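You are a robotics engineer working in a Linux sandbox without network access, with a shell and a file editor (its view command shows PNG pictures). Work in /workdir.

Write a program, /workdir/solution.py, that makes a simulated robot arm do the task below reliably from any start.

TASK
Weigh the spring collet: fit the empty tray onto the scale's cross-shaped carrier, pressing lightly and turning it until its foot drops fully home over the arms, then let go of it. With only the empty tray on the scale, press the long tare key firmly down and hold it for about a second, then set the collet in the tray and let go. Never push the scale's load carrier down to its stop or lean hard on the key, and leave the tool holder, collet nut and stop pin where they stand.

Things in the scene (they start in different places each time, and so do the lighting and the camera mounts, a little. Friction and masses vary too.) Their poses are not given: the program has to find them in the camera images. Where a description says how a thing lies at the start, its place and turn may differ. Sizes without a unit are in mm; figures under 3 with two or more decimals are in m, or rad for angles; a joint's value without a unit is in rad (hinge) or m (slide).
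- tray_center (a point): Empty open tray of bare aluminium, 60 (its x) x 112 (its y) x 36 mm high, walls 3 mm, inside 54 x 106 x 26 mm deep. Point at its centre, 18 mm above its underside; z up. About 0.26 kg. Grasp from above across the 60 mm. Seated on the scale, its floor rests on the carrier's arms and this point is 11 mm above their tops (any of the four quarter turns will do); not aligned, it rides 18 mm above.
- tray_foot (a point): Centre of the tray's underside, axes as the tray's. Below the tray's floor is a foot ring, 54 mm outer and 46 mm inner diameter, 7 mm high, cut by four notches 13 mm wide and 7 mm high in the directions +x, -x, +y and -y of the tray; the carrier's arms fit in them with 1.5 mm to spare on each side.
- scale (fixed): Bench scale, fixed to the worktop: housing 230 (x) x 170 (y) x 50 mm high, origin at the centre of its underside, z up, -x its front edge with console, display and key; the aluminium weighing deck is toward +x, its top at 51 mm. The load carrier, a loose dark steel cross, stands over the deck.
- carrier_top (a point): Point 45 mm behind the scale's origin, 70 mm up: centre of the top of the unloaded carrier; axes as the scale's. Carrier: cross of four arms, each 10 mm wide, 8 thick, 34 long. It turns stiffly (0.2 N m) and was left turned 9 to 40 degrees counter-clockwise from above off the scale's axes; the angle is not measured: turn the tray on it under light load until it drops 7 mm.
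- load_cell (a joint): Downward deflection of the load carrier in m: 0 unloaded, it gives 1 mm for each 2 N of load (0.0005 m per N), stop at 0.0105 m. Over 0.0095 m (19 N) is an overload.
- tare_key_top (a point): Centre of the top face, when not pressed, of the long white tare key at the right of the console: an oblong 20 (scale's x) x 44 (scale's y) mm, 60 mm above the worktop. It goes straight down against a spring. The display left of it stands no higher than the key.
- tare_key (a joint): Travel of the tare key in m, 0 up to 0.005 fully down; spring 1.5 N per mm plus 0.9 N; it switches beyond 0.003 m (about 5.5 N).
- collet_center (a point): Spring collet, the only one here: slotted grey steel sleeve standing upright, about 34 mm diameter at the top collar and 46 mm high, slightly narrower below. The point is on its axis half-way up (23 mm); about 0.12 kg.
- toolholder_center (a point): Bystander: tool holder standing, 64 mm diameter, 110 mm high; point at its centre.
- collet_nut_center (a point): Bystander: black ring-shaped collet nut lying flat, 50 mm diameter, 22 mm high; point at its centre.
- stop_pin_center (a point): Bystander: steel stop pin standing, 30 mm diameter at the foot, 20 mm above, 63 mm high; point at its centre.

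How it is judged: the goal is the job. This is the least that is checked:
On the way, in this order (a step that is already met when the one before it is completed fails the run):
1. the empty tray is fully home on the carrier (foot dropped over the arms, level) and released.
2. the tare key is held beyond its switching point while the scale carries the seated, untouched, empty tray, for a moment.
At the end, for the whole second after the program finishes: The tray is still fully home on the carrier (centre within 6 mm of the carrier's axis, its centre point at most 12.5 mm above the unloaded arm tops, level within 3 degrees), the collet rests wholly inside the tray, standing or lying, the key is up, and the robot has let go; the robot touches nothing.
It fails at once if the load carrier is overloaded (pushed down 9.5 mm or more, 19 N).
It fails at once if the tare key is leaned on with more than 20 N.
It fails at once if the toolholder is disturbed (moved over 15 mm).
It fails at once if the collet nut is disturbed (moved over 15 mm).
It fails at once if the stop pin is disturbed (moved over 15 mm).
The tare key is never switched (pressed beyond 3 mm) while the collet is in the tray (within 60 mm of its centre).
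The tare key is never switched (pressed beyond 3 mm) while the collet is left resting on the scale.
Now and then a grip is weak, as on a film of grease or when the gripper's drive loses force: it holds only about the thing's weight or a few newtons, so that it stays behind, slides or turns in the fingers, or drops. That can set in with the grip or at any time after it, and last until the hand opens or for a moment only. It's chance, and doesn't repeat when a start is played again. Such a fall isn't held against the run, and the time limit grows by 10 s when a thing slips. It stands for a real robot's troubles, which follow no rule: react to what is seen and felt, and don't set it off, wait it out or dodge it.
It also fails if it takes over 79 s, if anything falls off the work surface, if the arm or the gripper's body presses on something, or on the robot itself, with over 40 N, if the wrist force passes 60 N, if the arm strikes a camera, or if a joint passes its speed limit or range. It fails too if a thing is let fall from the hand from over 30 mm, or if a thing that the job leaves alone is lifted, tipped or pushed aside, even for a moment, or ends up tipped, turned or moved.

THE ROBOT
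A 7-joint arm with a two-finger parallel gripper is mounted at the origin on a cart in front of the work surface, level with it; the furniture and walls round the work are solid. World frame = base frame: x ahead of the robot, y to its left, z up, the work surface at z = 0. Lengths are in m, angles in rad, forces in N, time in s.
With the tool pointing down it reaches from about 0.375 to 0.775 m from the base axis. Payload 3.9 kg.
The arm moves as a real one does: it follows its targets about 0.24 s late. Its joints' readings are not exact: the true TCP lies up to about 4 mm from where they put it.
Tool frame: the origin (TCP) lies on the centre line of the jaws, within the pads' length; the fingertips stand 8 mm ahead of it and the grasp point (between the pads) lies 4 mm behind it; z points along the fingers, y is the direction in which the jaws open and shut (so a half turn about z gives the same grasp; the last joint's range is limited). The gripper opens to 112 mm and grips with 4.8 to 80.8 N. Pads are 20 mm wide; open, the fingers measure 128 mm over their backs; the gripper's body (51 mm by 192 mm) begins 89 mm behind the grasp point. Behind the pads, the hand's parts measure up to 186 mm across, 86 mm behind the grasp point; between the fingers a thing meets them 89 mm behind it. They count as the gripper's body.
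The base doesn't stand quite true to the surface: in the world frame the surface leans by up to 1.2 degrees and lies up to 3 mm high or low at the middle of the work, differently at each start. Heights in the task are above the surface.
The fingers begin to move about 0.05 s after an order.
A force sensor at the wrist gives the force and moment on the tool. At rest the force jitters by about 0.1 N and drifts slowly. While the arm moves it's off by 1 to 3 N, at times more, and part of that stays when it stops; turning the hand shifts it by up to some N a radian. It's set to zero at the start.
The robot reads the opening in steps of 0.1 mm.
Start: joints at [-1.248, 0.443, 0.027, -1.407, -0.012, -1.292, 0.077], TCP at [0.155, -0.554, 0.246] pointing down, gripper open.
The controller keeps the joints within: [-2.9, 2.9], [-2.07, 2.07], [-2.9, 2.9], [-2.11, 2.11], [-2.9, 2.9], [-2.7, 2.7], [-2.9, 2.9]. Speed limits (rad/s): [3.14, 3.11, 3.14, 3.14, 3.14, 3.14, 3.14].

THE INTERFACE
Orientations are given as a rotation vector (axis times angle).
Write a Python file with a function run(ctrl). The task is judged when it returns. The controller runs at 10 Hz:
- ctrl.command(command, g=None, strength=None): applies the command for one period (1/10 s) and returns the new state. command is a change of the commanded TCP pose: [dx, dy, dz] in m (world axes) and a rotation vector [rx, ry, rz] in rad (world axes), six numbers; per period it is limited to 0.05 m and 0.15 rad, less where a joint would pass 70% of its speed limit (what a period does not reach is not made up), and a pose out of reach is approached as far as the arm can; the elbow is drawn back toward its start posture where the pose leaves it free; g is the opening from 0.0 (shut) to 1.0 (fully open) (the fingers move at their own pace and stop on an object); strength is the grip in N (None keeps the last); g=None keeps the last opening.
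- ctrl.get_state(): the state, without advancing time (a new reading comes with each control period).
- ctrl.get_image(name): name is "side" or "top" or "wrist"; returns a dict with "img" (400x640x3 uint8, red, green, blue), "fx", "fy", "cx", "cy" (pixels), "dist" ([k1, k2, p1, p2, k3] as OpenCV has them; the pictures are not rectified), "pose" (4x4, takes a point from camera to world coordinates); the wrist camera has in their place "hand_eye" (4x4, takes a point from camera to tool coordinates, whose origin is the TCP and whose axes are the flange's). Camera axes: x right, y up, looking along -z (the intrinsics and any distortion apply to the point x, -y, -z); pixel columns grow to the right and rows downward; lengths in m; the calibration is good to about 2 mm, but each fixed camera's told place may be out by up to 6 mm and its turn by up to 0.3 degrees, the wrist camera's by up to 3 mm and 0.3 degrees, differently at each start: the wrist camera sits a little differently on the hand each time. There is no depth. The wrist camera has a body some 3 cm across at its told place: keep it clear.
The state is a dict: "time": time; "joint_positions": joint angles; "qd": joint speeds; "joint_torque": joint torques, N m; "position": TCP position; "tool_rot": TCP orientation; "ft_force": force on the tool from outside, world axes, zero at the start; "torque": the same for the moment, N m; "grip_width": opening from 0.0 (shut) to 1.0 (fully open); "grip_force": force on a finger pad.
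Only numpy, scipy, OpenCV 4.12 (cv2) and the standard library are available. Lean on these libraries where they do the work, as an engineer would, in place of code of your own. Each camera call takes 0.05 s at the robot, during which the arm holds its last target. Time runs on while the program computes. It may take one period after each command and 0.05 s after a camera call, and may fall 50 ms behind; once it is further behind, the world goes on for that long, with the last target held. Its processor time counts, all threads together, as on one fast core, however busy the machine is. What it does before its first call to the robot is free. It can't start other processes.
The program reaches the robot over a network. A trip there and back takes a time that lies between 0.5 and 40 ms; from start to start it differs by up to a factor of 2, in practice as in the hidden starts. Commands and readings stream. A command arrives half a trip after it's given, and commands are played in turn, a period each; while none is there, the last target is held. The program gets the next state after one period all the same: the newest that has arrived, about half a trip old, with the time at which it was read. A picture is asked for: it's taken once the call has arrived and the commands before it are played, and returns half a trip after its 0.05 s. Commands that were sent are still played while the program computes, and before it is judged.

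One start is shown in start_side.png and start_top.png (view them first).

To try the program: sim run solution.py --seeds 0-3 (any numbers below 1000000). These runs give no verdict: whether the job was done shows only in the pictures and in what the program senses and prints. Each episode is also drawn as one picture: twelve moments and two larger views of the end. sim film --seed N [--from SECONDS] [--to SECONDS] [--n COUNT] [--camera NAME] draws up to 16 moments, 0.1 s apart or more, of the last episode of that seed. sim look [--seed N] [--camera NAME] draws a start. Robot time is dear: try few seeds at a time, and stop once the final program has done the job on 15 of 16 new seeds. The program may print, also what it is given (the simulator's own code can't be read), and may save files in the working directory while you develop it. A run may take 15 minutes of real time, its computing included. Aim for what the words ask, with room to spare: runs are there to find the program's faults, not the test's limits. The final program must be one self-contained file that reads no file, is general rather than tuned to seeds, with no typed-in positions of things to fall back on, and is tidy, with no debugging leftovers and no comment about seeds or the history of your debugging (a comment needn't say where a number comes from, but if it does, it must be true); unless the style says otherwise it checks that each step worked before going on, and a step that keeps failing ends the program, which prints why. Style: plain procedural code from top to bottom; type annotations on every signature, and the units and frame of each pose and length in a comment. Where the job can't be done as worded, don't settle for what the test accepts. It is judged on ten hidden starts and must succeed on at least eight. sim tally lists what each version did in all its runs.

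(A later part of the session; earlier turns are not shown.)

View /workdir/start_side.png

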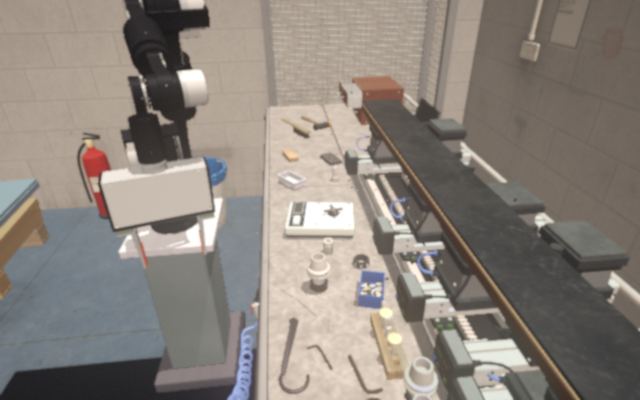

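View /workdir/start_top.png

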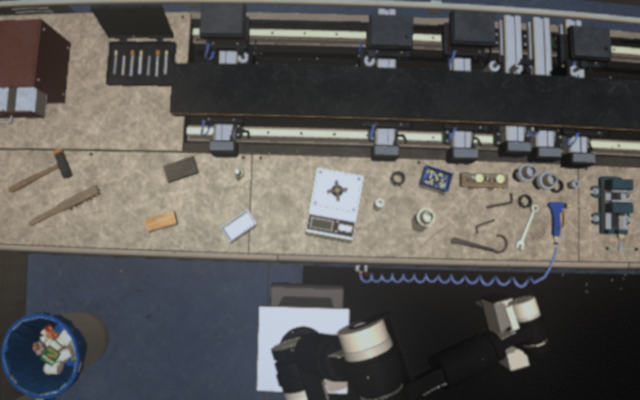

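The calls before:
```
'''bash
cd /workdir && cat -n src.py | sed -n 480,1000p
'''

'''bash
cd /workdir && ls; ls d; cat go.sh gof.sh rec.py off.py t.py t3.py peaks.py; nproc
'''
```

```text
   480	    """Move the jaws toward an opening (m) and wait until they stop."""
   481	    for count in range(15):
   482	        before = opening_of(robot)
   483	        step(robot, robot.goal, opening)
   484	        if count >= 2 and abs(opening_of(robot) - before) < 0.0005:
   485	            return
   486	
   487	
   488	def look(robot: Robot) -> View:
   489	    """Take a wrist picture; its tool frame is midway between the readings before and after."""
   490	    before = tool_frame(robot.state)
   491	    shot = robot.ctrl.get_image("wrist")
   492	    step(robot, robot.goal)
   493	    return make_view(shot, between(before, tool_frame(robot.state), 0.5), robot.mount_fix,
   494	                     opening_of(robot))
   495	
   496	
   497	def look_from(robot: Robot, frame: np.ndarray, opening: float, tolerance: float = 0.003) -> View:
   498	    """Go to a tool frame (m, world), jaws at opening (m), settle within tolerance (m) and look."""
   499	    move(robot, frame, opening=opening)
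   500	    settle(robot, tolerance)
   501	    return look(robot)
   502	
   503	
   504	def lower(robot: Robot, goal: np.ndarray, speed: float, limit: float) -> bool:
   505	    """Go down to a tool frame (m, world) at speed (m/s); stop, with False, at limit (N)."""
   506	    unloaded = robot.state["ft_force"]
   507	    for frame in path_to(robot, goal, speed) + 4 * [goal]:
   508	        step(robot, frame)
   509	        if np.linalg.norm(robot.state["ft_force"] - unloaded) > limit:
   510	            step(robot, at_height(frame, robot.state["position"][2] + 0.003))
   511	            return False
   512	    return True
   513	
   514	
   515	def rest_force(robot: Robot) -> np.ndarray:
   516	    """The mean wrist force (N, world axes) over a moment of standing still."""
   517	    forces = [robot.state["ft_force"]]
   518	    for _ in range(2):
   519	        step(robot, robot.goal)
   520	        forces.append(robot.state["ft_force"])
   521	    return np.mean(forces, axis=0)
   522	
   523	
   524	def lean(robot: Robot, unloaded: np.ndarray, load: float, rate: float) -> float:
   525	    """One period of pressing down with load (N) on a spring of rate (N/m); gives the load felt.
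   526	
   527	    The hand is sent to the height at which the spring should bear the load. unloaded is the
   528	    wrist force (N, world axes) out of contact.
   529	    """
   530	    felt = robot.state["ft_force"][2] - unloaded[2]
   531	    lead = np.clip((felt - load) / rate, -MAX_LEAD, MAX_LEAD) if felt > 0.7 else -MAX_LEAD
   532	    step(robot, at_height(robot.goal, robot.state["position"][2] + lead))
   533	    return felt
   534	
   535	
   536	def touch_down(robot: Robot, unloaded: np.ndarray, load: float, floor: float) -> Optional[float]:
   537	    """Press down until the carrier bears load (N), with the TCP no lower than floor (m, world z).
   538	
   539	    Gives the TCP's height (m, world z) at which the carrier would just be touched, or None.
   540	    """
   541	    touching = []
   542	    for _ in range(60):
   543	        height = robot.state["position"][2]
   544	        if height < floor:
   545	            break
   546	        felt = lean(robot, unloaded, load, CARRIER_RATE)
   547	        touching = touching + [height + felt / CARRIER_RATE] if felt > 0.55 * load else []
   548	        if len(touching) == 3:
   549	            return float(np.mean(touching))
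   550	    return None
   551	
   552	
   553	# -------------------------------------------------------------------------------- the scene
   554	
   555	@dataclass
   556	class Scene:
   557	    """Where the things were last seen: the poses (m, rad, world) of their edge models."""
   558	    scale: np.ndarray
   559	    carrier: np.ndarray
   560	    tray: np.ndarray
   561	    collet: np.ndarray
   562	    holder: np.ndarray
   563	    posture: Posture                            # the collet's
   564	    obstacles: list[tuple[np.ndarray, float]]   # outline (m, world x and y) and top (m, world z)
   565	    bystanders: list[np.ndarray]                # outlines (m, world x and y)
   566	    background: list[View]                      # earlier views, blind to the tray and the collet
   567	
   568	
   569	def calibrate_mount(robot: Robot) -> None:
   570	    """Correct the wrist camera's told place by where it sees the open pads."""
   571	    view = by_redness(look(robot))
   572	    view.clear[:] = 1
   573	    seen = fit([view], PADS, pose_of(view.tool), (0.005, 0.005, 0.005, 0, 0, 0.01), (10, 5, 2))
   574	    if support([view], PADS, seen) < 0.6:
   575	        raise JobError("the wrist camera does not see the finger pads")
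   576	    robot.mount_fix = np.linalg.inv(frame_of(seen)) @ view.tool
   577	
   578	
   579	def survey(robot: Robot, stations: Sequence[float]) -> list[View]:
   580	    """Look down on the bench from high up at each station (m, world y)."""
   581	    rise(robot, TRAVEL_HEIGHT)
   582	    return [look_from(robot, hand_frame((SURVEY_X, y, SURVEY_Z), 0), 0, 0.005) for y in stations]
   583	
   584	
   585	def survey_nearby(robot: Robot) -> list[View]:
   586	    """Two views of the stretch of bench that the hand is over."""
   587	    return survey(robot, robot.goal[1, 3] + np.array([-0.1, 0.1]))
   588	
   589	
   590	def locate_carrier(views: Sequence[View], guess: np.ndarray) -> tuple[np.ndarray, float]:
   591	    """Pose (world) and support of the carrier near a guess: place by its dot, yaw by its arms."""
   592	    coloured = [by_redness(view) for view in views]
   593	    pose = fit(coloured, CARRIER_DOT, guess, (0.01, 0.01, 0.001, 0, 0, 0), (8, 4, 2))
   594	    turns = [level_pose(pose[:3], guess[5] + turn) for turn in np.radians(np.arange(-44, 46, 2))]
   595	    pose = max(turns, key=lambda turned: support(views, CARRIER, turned))
   596	    pose = fit(views, CARRIER, pose, (0.003, 0.003, 0.003, 0, 0, 0.1), (3, 2))
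   597	    pose = fit(coloured, CARRIER_DOT, pose, (0.01, 0.01, 0, 0, 0, 0), (3, 2))
   598	    return pose, min(support(views, CARRIER, pose), support(coloured, CARRIER_DOT, pose))
   599	
   600	
   601	def read_scene(views: list[View]) -> Scene:
   602	    """Find everything on the bench in the survey's views."""
   603	    taken = []
   604	
   605	    def must_find(name: str, model: np.ndarray, height: float, yaws: np.ndarray,
   606	                  outline: np.ndarray) -> np.ndarray:
   607	        pose, quality = find(views, model, height, yaws, taken)
   608	        print(name, pose, round(quality, 2))  #DBG
   609	        if quality < 0.4:
   610	            raise JobError(f"the {name} was not found")
   611	        taken.append(footprint(outline, pose))
   612	        return pose
   613	
   614	    housing = oblong(0.230, 0.170, HOUSING_AT)
   615	    scale = must_find("scale", SCALE, CONSOLE_TOP, np.radians(np.arange(-27, 28, 3)), housing)
   616	    tray = must_find("tray", TRAY, TRAY_HEIGHT, HALF_TURN, oblong(TRAY_LENGTH, TRAY_WIDTH))
   617	    holder = must_find("tool holder", HOLDER, HOLDER_HEIGHT, NO_TURN, disc(0.064))
   618	    nut = must_find("collet nut", NUT, NUT_HEIGHT, NO_TURN, disc(0.050))
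   619	    collet = must_find("collet", STANDING_COLLET, COLLET_HEIGHT, NO_TURN, disc(0.034))
   620	    pin = must_find("stop pin", PIN, PIN_HEIGHT, NO_TURN, disc(0.030))
   621	    carrier, _ = locate_carrier(views, level_pose(apply(frame_of(scale), CARRIER_AT),
   622	                                                  scale[5] + np.radians(25)))
   623	    # Each obstacle's outline, its thing's pose, and its top above that pose (m).
   624	    solids = ((housing, scale, 0), (oblong(0.052, 0.160), scale, KEY_AT[2]), (disc(0.068), carrier, 0),
   625	              (disc(0.046), holder, 0), (disc(0.064), holder, -0.037), (disc(0.050), nut, 0),
   626	              (disc(0.020), pin, 0), (disc(0.030), pin, -0.045))
   627	    for view in views:
   628	        blank_out(view, apply(frame_of(tray), 1.1 * TRAY[:, 0]))
   629	        blank_out(view, apply(frame_of(collet), 1.5 * STANDING_COLLET[:, 0]))
   630	    return Scene(scale, carrier, tray, collet, holder, STANDING,
   631	                 [(footprint(outline, pose), pose[2] + top) for outline, pose, top in solids],
   632	                 [footprint(disc(size), pose) for size, pose in ((0.07, holder), (0.06, nut), (0.05, pin))],
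   633	                 views)
   634	
   635	
   636	# ----------------------------------------------------------------------- taking and carrying
   637	
   638	class Grasp(NamedTuple):
   639	    """How a thing is to be gripped."""
   640	    frame: np.ndarray               # the tool frame (m, world)
   641	    width: float                    # m, of the thing between the pads
   642	    opening: float                  # m, of the jaws on their way down
   643	
   644	
   645	def clearance(scene: Scene, grasp: Grasp) -> float:
   646	    """The least gap (m) between the open hand at a grasp and the obstacles; negative if none."""
   647	    # Fingertips, backs of the fingers, body: half sizes in tool x and y, height above the TCP (m).
   648	    parts = np.array([[0.011, grasp.opening / 2 + 0.008, -FINGERTIP],
   649	                      [0.012, grasp.opening / 2 + 0.017, 0.025], [0.026, 0.096, 0.090]])
   650	    gaps = []
   651	    for outline, top in scene.obstacles:
   652	        beyond = np.abs((outline - grasp.frame[:2, 3]) @ grasp.frame[:2, :2])[:, None] - parts[:, :2]
   653	        sideways = -1.0 if inside(outline, grasp.frame[:2, 3]) else beyond.max(axis=2).min(axis=0)
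   654	        gaps.append(np.maximum(sideways, grasp.frame[2, 3] + parts[:, 2] - top).min())
   655	    return min(gaps)
   656	
   657	
   658	def best_grasp(scene: Scene, options: Sequence[tuple[np.ndarray, float]], width: float) -> Grasp:
   659	    """The roomiest grasp of a thing of width (m).
   660	
   661	    Each option is a tool frame (m, world) and its drawback, counted as lost clearance (m).
   662	    """
   663	    grasps = [(Grasp(frame, width, width + play), drawback - 0.6 * play)
   664	              for frame, drawback in options for play in JAW_PLAYS]
   665	    return max(grasps, key=lambda option: min(clearance(scene, option[0]), 0.012) - option[1])[0]
   666	
   667	
   668	def look_down_on(robot: Robot, point: np.ndarray, yaw: float, opening: float) -> View:
   669	    """Look at a point (m, world) from above it, hand at yaw (rad) and jaws at opening (m)."""
   670	    return look_from(robot, hand_frame((*point[:2], max(TRAVEL_HEIGHT, point[2] + 0.09)), yaw), opening)
   671	
   672	
   673	def in_hand(view: View, model: np.ndarray, expected: np.ndarray) -> tuple[np.ndarray, float]:
   674	    """Frame (m, tool frame) and support of the held thing, which may have slid from the expected."""
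   675	    guess = pose_of(view.tool @ expected)
   676	    slid = guess - [0, 0, 0.012, 0, 0, 0]
   677	    pose, quality = refit(view, model, [guess, slid], (0.003, 0.003, 0.01, 0, 0, 0.01))
   678	    if model is TRAY:               # long enough for a tip about the jaws' axis to show
   679	        tips = [guess + [0, 0, 0, 0, pitch, 0] for pitch in (0, -0.2, 0.2)]
   680	        tipped, tipped_quality = refit(view, model, tips, (0.01, 0.01, 0.01, 0, 0.1, 0.01))
   681	        if tipped_quality > quality + 0.08:
   682	            pose, quality = tipped, tipped_quality
   683	    print('  in hand', pose_of(np.diag([1, -1, -1, 1]) @ np.linalg.inv(view.tool) @ frame_of(pose)), round(quality, 2))  #DBG
   684	    return np.linalg.inv(view.tool) @ frame_of(pose), quality
   685	
   686	
   687	def let_go(robot: Robot, grasp: Grasp) -> None:
   688	    """Open the jaws as wide as they were for a grasp, and go straight up."""
   689	    set_jaws(robot, grasp.opening)
   690	    robot.strength = GRIP
   691	    rise(robot, max(TRAVEL_HEIGHT, robot.goal[2, 3] + 0.05))
   692	
   693	
   694	def put_back(robot: Robot, grasp: Grasp) -> None:
   695	    """From straight above a grasp, set the thing down again where it was gripped."""
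   696	    if robot.goal[2, 3] > grasp.frame[2, 3] + 0.04:
   697	        move(robot, shifted(grasp.frame, (0, 0, 0.04)), CARRY)
   698	    robot.strength = SOFT_GRIP      # so that a thing that has slid or turned gives way
   699	    lower(robot, grasp.frame, SLOW / 2, 12.0)
   700	    let_go(robot, grasp)
   701	
   702	
   703	def take(robot: Robot, scene: Scene, model: np.ndarray, pose: np.ndarray,
   704	         grasp: Grasp) -> Optional[np.ndarray]:
   705	    """From above, grip the thing at a pose (world), lift it a little and check that it came.
   706	
   707	    Gives the thing's frame (m, tool frame), or None if it has been left where it was.
   708	    """
   709	    print('  clearance', round(clearance(scene, grasp), 4), grasp.opening)  #DBG
   710	    if clearance(scene, grasp) < -0.002:
   711	        raise JobError("there is no room for the fingers round the thing to be picked up")
   712	    move(robot, at_height(grasp.frame, robot.goal[2, 3]), opening=grasp.opening)
   713	    move(robot, shifted(grasp.frame, (0, 0, 0.035)), CARRY)
   714	    if not lower(robot, grasp.frame, SLOW, 8.0):
   715	        print("The fingers met something on the way down.")
   716	        rise(robot, TRAVEL_HEIGHT)
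   717	        return None
   718	    robot.strength = SOFT_GRIP      # a firm grip would wedge it against the leaning surface
   719	    set_jaws(robot, 0)
   720	    expected = np.linalg.inv(tool_frame(robot.state)) @ frame_of(pose)
   721	    expected[1, 3] = 0              # the jaws centre it
   722	    print('  gripped', robot.state['time'], opening_of(robot), pose_of(np.diag([1, -1, -1, 1]) @ expected))  #DBG
   723	    if not holding(robot, grasp.width):
   724	        print("The jaws did not close on the thing's width.")
   725	        let_go(robot, grasp)
   726	        return None
   727	    move(robot, shifted(grasp.frame, (0, 0, 0.016)), SLOW)
   728	    settle(robot, 0.008)
   729	    robot.strength = GRIP
   730	    step(robot, robot.goal)
   731	    held, quality = in_hand(look(robot), model, expected)
   732	    slip = difference(expected, held)
   733	    if (quality < 0.22 or slip[2] > 0.009 or abs(slip[4]) > 0.1 or not holding(robot, grasp.width)
   734	            or robot.state["grip_force"] < 0.7 * GRIP):
   735	        print("The grip is weak, or the thing did not come up squarely with the hand.")
   736	        print('  gf', robot.state["grip_force"])  #DBG
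   737	        put_back(robot, grasp)
   738	        return None
   739	    return held
   740	
   741	
   742	def carry(robot: Robot, scene: Scene, goal: np.ndarray, width: float, hang: float) -> bool:
   743	    """Carry a thing up, across and down to a tool frame (m, world); False if it is lost.
   744	
   745	    The thing is width (m) wide and hangs hang (m) below the TCP. It goes across no higher than it
   746	    must, but above the tool holder if that stands near the way.
   747	    """
   748	    height = max(goal[2, 3], robot.goal[2, 3])
   749	    way = np.linspace(robot.goal[:2, 3], goal[:2, 3], 50)
   750	    if np.linalg.norm(way - scene.holder[:2], axis=1).min() < 0.060 + width:
   751	        height = max(height, scene.holder[2] + hang + 0.020)
   752	    for corner in (at_height(robot.goal, height), at_height(goal, height), goal):
   753	        if not np.allclose(corner, robot.goal):
   754	            for frame in path_to(robot, corner, CARRY):
   755	                step(robot, frame)
   756	                if not holding(robot, width):
   757	                    return False
   758	    return True
   759	
   760	
   761	# --------------------------------------------------------------------------------- the tray
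   762	
   763	def see_tray(robot: Robot, scene: Scene) -> bool:
   764	    """Measure the tray from close above where it was last seen; False if it is not there."""
   765	    wanted = (np.arctan2(scene.tray[1], scene.tray[0]) + scene.carrier[5]) / 2
   766	    yaw = nearest_turn(scene.tray[5], np.pi, wanted)
   767	    guess = pose_of(frame_of(scene.tray) @ frame_of(level_pose((0, 0, 0), yaw - scene.tray[5])))
   768	    view = look_down_on(robot, guess[:3], yaw, TRAY_WIDTH + JAW_PLAYS[0])
   769	    tray, quality = refit(view, TRAY, [guess], (0.01, 0.01, 0.01, 0, 0, 0.1))
   770	    print('close tray', robot.state['time'], tray, round(quality, 2))  #DBG
   771	    scene.tray = tray
   772	    return quality > 0.45
   773	
   774	
   775	def find_tray_again(robot: Robot, scene: Scene) -> None:
   776	    """Find the fallen tray, on the bench or the scale; it may lie a little tipped."""
   777	    views = survey_nearby(robot)
   778	    doubt = (0.01, 0.01, 0.01, 0.2, 0.2, 0.1)
   779	    poses = []
   780	    for height in (TRAY_HEIGHT, KEY_TOP + TRAY_HEIGHT):
   781	        level, _ = find(views, TRAY, height, HALF_TURN, scene.bystanders, scene.background)
   782	        poses += [fit(views, TRAY, level, doubt, spans) for spans in ((2, 2), (6, 5, 4, 3, 2))]
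   783	    merits = [support(views, TRAY, pose) - support(scene.background, TRAY, pose) for pose in poses]
   784	    tray = poses[int(np.argmax(merits))]
   785	    print('  tray again', tray, np.round(merits, 2))  #DBG
   786	    if max(merits) < 0.35 or np.hypot(*tray[3:5]) > 0.35:
   787	        raise JobError("the fallen tray was not found standing on its foot")
   788	    scene.tray = tray if np.hypot(*tray[3:5]) > 0.06 else level_pose(tray[:3], tray[5])
   789	
   790	
   791	def tray_grasp(scene: Scene) -> Grasp:
   792	    """Grasp across the tray's width: deep and central if there is room for that."""
   793	    options = [(frame_of(scene.tray) @ hand_frame((along, 0, FINGERTIP - depth), 0),
   794	                0.2 * (abs(along) - depth))
   795	               for along in (0, -0.006, 0.006, -0.012, 0.012) for depth in (0.022, 0.016)]
   796	    return best_grasp(scene, options, TRAY_WIDTH)
   797	
   798	
   799	def tray_over(carrier: np.ndarray, held: np.ndarray, shift: Sequence[float], turn: float) -> np.ndarray:
   800	    """Tool frame (m, world) that holds the tray level over the carrier's pose (world).
   801	
   802	    The tray's foot is then shift (m, carrier's axes) from the carrier's top, and turned by turn
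   803	    (rad) against its arms. held is the tray's frame (m, tool frame).
   804	    """
   805	    rim = level_pose(HELD_TRAY_ERROR + shift + (0, 0, TRAY_HEIGHT), turn)
   806	    return frame_of(carrier) @ frame_of(rim) @ np.linalg.inv(held)
   807	
   808	
   809	def turn_home(robot: Robot, carrier: np.ndarray, held: np.ndarray) -> bool:
   810	    """Press the tray lightly on the carrier and turn it; True if it is felt to drop fully home.
   811	
   812	    carrier is the carrier's pose (world) and held the tray's frame (m, tool frame).
   813	    """
   814	    # One mark per period: shift along the carrier's x and y (m), and turn (rad). The tray is turned
   815	    # onto the arms' seen angle; if it does not drop there, it is eased round in a widening spiral.
   816	    marks = [(0, 0, turn) for turn in np.r_[np.linspace(-0.19, 0, 12), 0, 0]]
   817	    marks += [(radius * np.cos(angle), radius * np.sin(angle), 0.02 * np.sin(0.7 * angle))
   818	              for radius, angle in np.linspace((0.001, 0), (0.003, 5 * np.pi), 45)]
   819	    move(robot, tray_over(carrier, held, (0, 0, 0.014), marks[0][2]), CARRY)
   820	    move(robot, tray_over(carrier, held, (0, 0, 0.006), marks[0][2]))
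   821	    settle(robot, 0.0015)
   822	    if not holding(robot, TRAY_WIDTH):
   823	        return False
   824	    unloaded = rest_force(robot)
   825	    riding = touching = touch_down(robot, unloaded, TURNING_LOAD, robot.goal[2, 3] - 0.016)
   826	    print('  riding', robot.state['time'], riding, tray_over(carrier, held, (0, 0, 0), 0)[2, 3])  #DBG
   827	    for x, y, turn in marks:
   828	        if touching is None:
   829	            break
   830	        step(robot, at_height(tray_over(carrier, held, (x, y, 0), turn),
   831	                              touching - TURNING_LOAD / CARRIER_RATE))
   832	        felt = robot.state["ft_force"] - unloaded
   833	        if np.hypot(*felt[:2]) > 15:
   834	            break
   835	        if felt[2] < 0.25 * TURNING_LOAD:
   836	            touching = touch_down(robot, unloaded, TURNING_LOAD, riding - FOOT_HEIGHT - 0.006)
   837	            print('  drop', robot.state['time'], round(x * 1000, 1), round(y * 1000, 1), round(np.degrees(turn), 1), touching and riding - touching)  #DBG
   838	            if touching is not None and riding - touching > FOOT_HEIGHT - 0.0012:
   839	                return True
   840	    return False
   841	
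   842	
   843	def place_tray(robot: Robot, scene: Scene, grasp: Grasp, held: np.ndarray) -> bool:
   844	    """Bring the tray, whose frame is held (m, tool frame), home and let go; False if it is not.
   845	
   846	    The hand stops short of the carrier first, to see the carrier and the tray in one picture.
   847	    """
   848	    beside = tray_over(scene.carrier, held, (-0.090, 0, 0.018), 0)
   849	    if not carry(robot, scene, beside, TRAY_WIDTH, held[2, 3] + TRAY_HEIGHT):
   850	        return False
   851	    settle(robot, 0.0012)
   852	    view = look(robot)
   853	    now_held, held_quality = in_hand(view, TRAY, held)
   854	    carrier, quality = locate_carrier([view], scene.carrier)
   855	    print('  carrier', robot.state['time'], carrier, round(quality, 2), carrier - scene.carrier)  #DBG
   856	    if not holding(robot, TRAY_WIDTH):
   857	        return False
   858	    if held_quality < 0.3 or abs(difference(held, now_held)[4]) > 0.3 or quality < 0.4:
   859	        print("The tray has slipped too far in the fingers, or the carrier is not to be seen.")
   860	        if carry(robot, scene, at_height(grasp.frame, beside[2, 3] + 0.03), TRAY_WIDTH, 0.07):
   861	            put_back(robot, grasp)
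   862	        return False
   863	    scene.carrier = carrier
   864	    home = turn_home(robot, carrier, now_held)
   865	    if holding(robot, TRAY_WIDTH):
   866	        let_go(robot, grasp)
   867	        scene.tray = carrier + [0, 0, TRAY_HEIGHT - FOOT_HEIGHT * home, 0, 0, 0]
   868	    return home
   869	
   870	
   871	def look_at_scale(robot: Robot, scene: Scene) -> View:
   872	    """Look at the tray on the carrier and the console together, and refine the scale's pose."""
   873	    above = apply(frame_of(scene.scale), np.array([0.040, 0, 0.175]))
   874	    view = look_from(robot, hand_frame(above, scene.scale[5]), 0)
   875	    scene.scale = fit([view], SCALE, scene.scale, (0.01, 0.01, 0.005, 0, 0, 0.05), (6, 3, 2))
   876	    return view
   877	
   878	
   879	def tray_stayed(view: View, scene: Scene) -> bool:
   880	    """Whether a view shows the released tray still centred on the carrier and in line with it."""
   881	    tray, quality = refit(view, TRAY, [scene.tray], (0.01, 0.01, 0.001, 0, 0, 0.1))
   882	    error = tray - scene.tray
   883	    print('  home?', error, round(quality, 2))  #DBG
   884	    return quality > 0.3 and np.hypot(*error[:2]) < 0.005 and abs(error[5]) < 0.1
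   885	
   886	
   887	def seat_tray(robot: Robot, scene: Scene) -> None:
   888	    """Step 1: the empty tray fully home on the carrier, and released."""
   889	    for _ in range(ATTEMPTS):
   890	        if not see_tray(robot, scene):
   891	            print("The tray is not where it was last seen.")
   892	            find_tray_again(robot, scene)
   893	            continue
   894	        grasp = tray_grasp(scene)
   895	        held = take(robot, scene, TRAY, scene.tray, grasp)
   896	        if held is None:
   897	            continue
   898	        if place_tray(robot, scene, grasp, held):
   899	            view = look_at_scale(robot, scene)
   900	            if tray_stayed(view, scene):
   901	                scene.background.append(view)
   902	                scene.obstacles.append((footprint(oblong(TRAY_LENGTH, TRAY_WIDTH), scene.tray),
   903	                                        scene.tray[2]))
   904	                return
   905	        elif opening_of(robot) < TRAY_WIDTH:
   906	            print("The tray fell from the fingers.")
   907	            find_tray_again(robot, scene)
   908	            continue
   909	        print("The tray is not home.")
   910	    raise JobError("the tray could not be brought home on the carrier")
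   911	
   912	
   913	# ---------------------------------------------------------------------------------- the key
   914	
   915	def press_key(robot: Robot, key: np.ndarray, yaw: float) -> bool:
   916	    """Hold the key, its top at a point (m, world), down with the shut fingers at yaw (rad).
   917	
   918	    True if both its force and its travel showed it well past its switching point for long enough.
   919	    The arm's lag makes the hold last about half a second longer than is counted here.
   920	    """
   921	    hover = hand_frame(key + [0, 0, FINGERTIP + 0.007], yaw)
   922	    move(robot, shifted(hover, (0, 0, 0.06)), opening=0)
   923	    move(robot, hover, 2 * SLOW)
   924	    settle(robot, 0.001)
   925	    unloaded = rest_force(robot)
   926	    touched, periods_down = None, 0
   927	    for _ in range(60):
   928	        height = robot.state["position"][2]
   929	        felt = lean(robot, unloaded, KEY_LOAD, 1.25 * KEY_RATE)     # short, to meet the stop slowly
   930	        if touched is None and felt > 1.2:
   931	            touched = height + (felt - 0.9) / KEY_RATE
   932	        periods_down = periods_down + 1 if felt > 6.8 and touched - height > 0.0036 else 0
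   933	        if periods_down >= 9 or felt > 13 or height < hover[2, 3] - 0.019:
   934	            break
   935	    print('  key', robot.state['time'], touched, touched and touched - height, felt, periods_down, key[2] + FINGERTIP)  #DBG
   936	    step(robot, hover)
   937	    rise(robot, TRAVEL_HEIGHT)
   938	    return periods_down >= 5
   939	
   940	
   941	def tare(robot: Robot, scene: Scene) -> None:
   942	    """Step 2: the tare key held down with only the empty tray on the scale."""
   943	    for _ in range(ATTEMPTS):
   944	        if press_key(robot, apply(frame_of(scene.scale), KEY_AT), scene.scale[5]):
   945	            return
   946	        print("The key was not felt to stay down.")
   947	        look_at_scale(robot, scene)
   948	    raise JobError("the tare key could not be held down")
   949	
   950	
   951	# ------------------------------------------------------------------------------- the collet
   952	
   953	def collet_grasp(scene: Scene, wanted_yaw: float) -> Grasp:
   954	    """Grasp across the collet's axis, with the hand near wanted_yaw (rad) if there is room."""
   955	    point = apply(frame_of(scene.collet), np.array(scene.posture.grip_at))
   956	    yaws = np.radians(np.arange(-90, 91, 10))
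   957	    if scene.posture is LYING:
   958	        yaws = [nearest_turn(scene.collet[5], np.pi, np.arctan2(point[1], point[0]) / 2)]
   959	    return best_grasp(scene, [(hand_frame(point, yaw), 0.002 * abs(yaw - wanted_yaw)) for yaw in yaws],
   960	                      COLLET_WIDTH)
   961	
   962	
   963	def see_collet(robot: Robot, scene: Scene, yaw: float) -> bool:
   964	    """Measure the collet from close above, hand at yaw (rad); False if it is not there."""
   965	    view = look_down_on(robot, scene.collet[:3], yaw, COLLET_WIDTH + JAW_PLAYS[0])
   966	    model, lying = scene.posture.model, scene.posture is LYING
   967	    peaks = match_peaks(view, model, scene.collet[:3], (0.015, 0.015), scene.collet[5:], 0.001)
   968	    collet, quality = refit(view, model, [peaks[0], scene.collet],
   969	                            (0.01, 0.01, 0.001 if lying else 0.004, 0, 0, 0.1 * lying))
   970	    print('close collet', robot.state['time'], collet, round(quality, 2), collet - scene.collet)  #DBG
   971	    scene.collet = collet if lying else level_pose(collet[:3], yaw)
   972	    return quality > 0.35
   973	
   974	
   975	def find_collet_again(robot: Robot, scene: Scene) -> None:
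   976	    """Find the fallen collet, standing or lying, on the bench or the scale."""
   977	    views = survey_nearby(robot)
   978	    taken = scene.bystanders + [footprint(oblong(TRAY_LENGTH, TRAY_WIDTH), scene.tray)]
   979	    found = [(*find(views, posture.model, ground + posture.height, posture.yaws, taken, scene.background),
   980	              posture) for posture in (STANDING, LYING) for ground in (0, CONSOLE_TOP)]
   981	    print('  collet again', [(p, round(q, 2)) for p, q, _ in found])  #DBG
   982	    scene.collet, quality, scene.posture = max(found, key=lambda candidate: candidate[1])
   983	    if quality < 0.35:
   984	        raise JobError("the fallen collet was not found")
   985	
   986	
   987	def place_collet(robot: Robot, scene: Scene, grasp: Grasp, held: np.ndarray, yaw: float) -> None:
   988	    """Set the collet, whose frame is held (m, tool frame), down in the tray with the hand at yaw.
   989	
   990	    It ends early, with the jaws shut, if the collet is lost on the way.
   991	    """
   992	    floor = scene.tray[2] - TRAY_DEPTH
   993	    centred = hand_frame(scene.tray[:3], yaw) @ shifted(np.eye(4), (-held[0, 3], 0, 0))
   994	    hang = held[2, 3] + scene.posture.height
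   995	    if not carry(robot, scene, at_height(centred, scene.tray[2] + 0.020 + hang), COLLET_WIDTH, hang):
   996	        return
   997	    settle(robot, 0.004)
   998	    now_held, quality = in_hand(look(robot), scene.posture.model, held)
   999	    if not holding(robot, COLLET_WIDTH):
  1000	        return
```

```text
d
drop_x.py
exp1.py
fault.py
gf.py
go.sh
gof.sh
lib.py
looks
m.png
m0.png
m24.png
meas.py
off.py
part1.py
part2.py
part3.py
peaks.py
pics
pr.py
probe0.py
probe1.py
probe2.py
probe_x.py
rec.py
showlog.py
src.py
start_side.png
start_top.png
t.py
t2.py
t3.py
t_pad.py
t_survey.py
dx_11.py
dx_20.py
dx_23.py
dx_6.py
e1.pkl
fault_15.py
fault_27.py
fault_3.py
fault_44.py
fo_15.txt
fo_27.txt
fo_3.txt
fo_44.txt
last.pkl
out_11.txt
out_15.txt
out_20.txt
out_23.txt
out_26.txt
out_27.txt
out_28.txt
out_3.txt
out_44.txt
out_6.txt
p0.pkl
p1.pkl
run_11.pkl
run_11d.pkl
run_15f.pkl
run_20.pkl
run_20d.pkl
run_23d.pkl
run_26.pkl
run_27f.pkl
run_28.pkl
run_3.pkl
run_3f.pkl
run_44f.pkl
run_6.pkl
run_6d.pkl
survey_0.pkl
survey_11.pkl
survey_20.pkl
survey_23.pkl
survey_25.pkl
survey_27.pkl
survey_28.pkl
survey_39.pkl
survey_44.pkl
survey_6.pkl
#!/bin/bash
# usage: go.sh seed...   (EXTRA=file adds a fault injector); seeds run in parallel, each with its own record
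cd /workdir
for s in "$@"; do
  cat src.py $EXTRA rec.py | sed "s#d/last.pkl#d/run_$s$TAG.pkl#" > dev_$s.py
  ( sim run dev_$s.py --seeds $s > d/out_$s.txt 2>&1; rm dev_$s.py ) &
done; wait
for s in "$@"; do cat d/out_$s.txt | grep -v '^1 run'; done
#!/bin/bash
# usage: gof.sh seed:width:delay ...
cd /workdir
for a in "$@"; do IFS=: read s w d <<< "$a"; sed "s/@W@/$w/;s/@D@/$d/" fault.py > d/fault_$s.py; EXTRA=d/fault_$s.py TAG=f ./go.sh $s > d/fo_$s.txt & done; wait
for a in "$@"; do IFS=: read s w d <<< "$a"; echo "=== $a"; grep -v -E '^    (scale|tray|tool holder|collet nut|collet|stop pin) \[|printed:' d/fo_$s.txt; done


import pickle as _pk, traceback as _tb
np.set_printoptions(precision=4,suppress=True,linewidth=170)
_run=run
class _Rec:
    def __init__(s,c): s.c=c; s.log=[]; s.shots=[]; s.cp=np.zeros(3); s.g=None
    def get_state(s):
        st=s.c.get_state()
        if not s.log: s.cp=np.array(st['position'])
        return st
    def command(s,cmd,g=None,strength=None):
        if g is not None: s.g=g
        if 'FAULT' in globals(): g,strength=FAULT(s,g,strength)
        st=s.c.command(cmd,g,strength); s.cp=s.cp+cmd[:3]; s.log.append(dict(st,cp=s.cp,g=s.g))
        if s.shots and 'after' not in s.shots[-1]: s.shots[-1]['after']=st
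        return st
    def get_image(s,n):
        im=s.c.get_image(n); s.shots.append(dict(im,state=s.log[-1] if s.log else s.c.get_state())); return im
def run(ctrl):
    r=_Rec(ctrl)
    try: _run(r)
    except Exception: print(_tb.format_exc())
    finally: _pk.dump((r.log,r.shots),open('d/last.pkl','wb'))
exec(open('src.py').read());carried=apply;pose_of_frame=pose_of
import pickle,time
np.set_printoptions(precision=4,suppress=True,linewidth=170)
FL=np.diag([1.,-1,-1,1])
def draw(img,v,model,pose,col=(0,255,0),k=1,o=(0,0)):
    for a in pixels(v.matrix,carried(frame_of(pose),model)).mean(1): cv2.circle(img,tuple(np.round((a-o+.5)*k-.5).astype(int)),1 if k>1 else 0,col,-1)
def crop(v,model,pose,box=(220,90,480,310),k=1.9,txt=''):
    x=cv2.resize(v.rgb[box[1]:box[3],box[0]:box[2],::-1].astype(np.uint8),None,fx=k,fy=k,interpolation=cv2.INTER_CUBIC)
    if model is not None: draw(x,v,model,pose,k=k,o=np.array(box[:2]))
    cv2.putText(x,txt,(5,20),0,.6,(0,255,255),2);return x
def sheet(o,n,f='m.png'):
    o=o+[0*o[0]]*(-len(o)%n);cv2.imwrite(f,np.vstack([np.hstack(o[i:i+n]) for i in range(0,len(o),n)]))
def load(f):
    l,s=pickle.load(open(f,'rb'))
    mk=lambda x,fix:make_view(x,between(tool_frame(x['state']),tool_frame(x['after']),.5),fix,x['state']['grip_width']*.112)
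    v=by_redness(mk(s[0],np.eye(4)));v=v._replace(clear=np.ones_like(v.clear))
    p=fit([v],PADS,pose_of_frame(v.tool),(.005,.005,.005,0,0,.01),(10,5,2));fix=np.linalg.inv(frame_of(p))@v.tool
    return l,[mk(x,fix) for x in s],fix
exec(open('off.py').read())
import io,contextlib,glob
def scene_of(V):
    b=io.StringIO()
    with contextlib.redirect_stdout(b): sc=read_scene(V)
    return sc,[l.split()[-1] for l in b.getvalue().splitlines()]
cp=lambda V:[v._replace(clear=v.clear.copy()) for v in V]
sets={f'sv{s}':[make_view(x,tool_frame(x['state']),np.eye(4),0) for x in pickle.load(open(f'd/survey_{s}.pkl','rb'))[1]] for s in (0,6,11,20,23,25,27,28,39,44)}
for f in ('3','26','11','20','28','6','15f','27f','44f','23d'): sets[f]=load(f'd/run_{f}.pkl')[1][1:4]
for n,V in sets.items():
    t=time.process_time();sc,q=scene_of(cp(V));t=time.process_time()-t
    hs=sc.obstacles[0][0];tk=[hs,footprint(oblong(.112,.06),sc.tray)]+sc.bystanders[:2]
    c2=find(V,STANDING_COLLET,.046,NO_TURN,tk+[footprint(disc(.05),sc.collet)]);t2=find(V,TRAY,.036,HALF_TURN,tk[:2])
    print(n,round(t,2),q,sc.tray[:2],sc.collet[:2],sc.bystanders[2].mean(0),'runner-up collet',c2[0][:3],round(c2[1],2),'tray',round(t2[1],2))
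exec(open('t.py').read().split('sets=')[0])
for f,idx,what in (('3f',None,'c'),('20d',(-2,-1),'c'),('23d',(-2,-1),'c'),('11d',(-2,-1),'c'),('6d',(-2,-1),'c'),('15f',None,'t')):
    l,V,fix=load(f'd/run_{f}.pkl');sc,_=scene_of(V[1:4])
    W=[V[i] for i in idx] if idx else [v for v in V[4:] if v.eye[2]>.55][:2]
    survey_nearby=lambda r:W
    if f=='3f': sc.tray=sc.carrier+[0,0,.029,0,0,0]
    t=time.process_time()
    try: (find_collet_again if what=='c' else find_tray_again)(None,sc)
    except JobError as e: print(e)
    print(f,round(time.process_time()-t,2))
import pickle,sys,numpy as np
np.set_printoptions(precision=1,suppress=True)
for f in sys.argv[1:]:
    l,s=pickle.load(open(f'd/run_{f}.pkl','rb'));F=np.array([np.linalg.norm(x['ft_force']) for x in l])
    print(f,[(round(l[i]['time'],1),l[i]['ft_force'].round(0).tolist()) for i in range(3,len(l)-3) if F[i]>8 and F[i]==F[max(0,i-8):i+9].max()])
4
```

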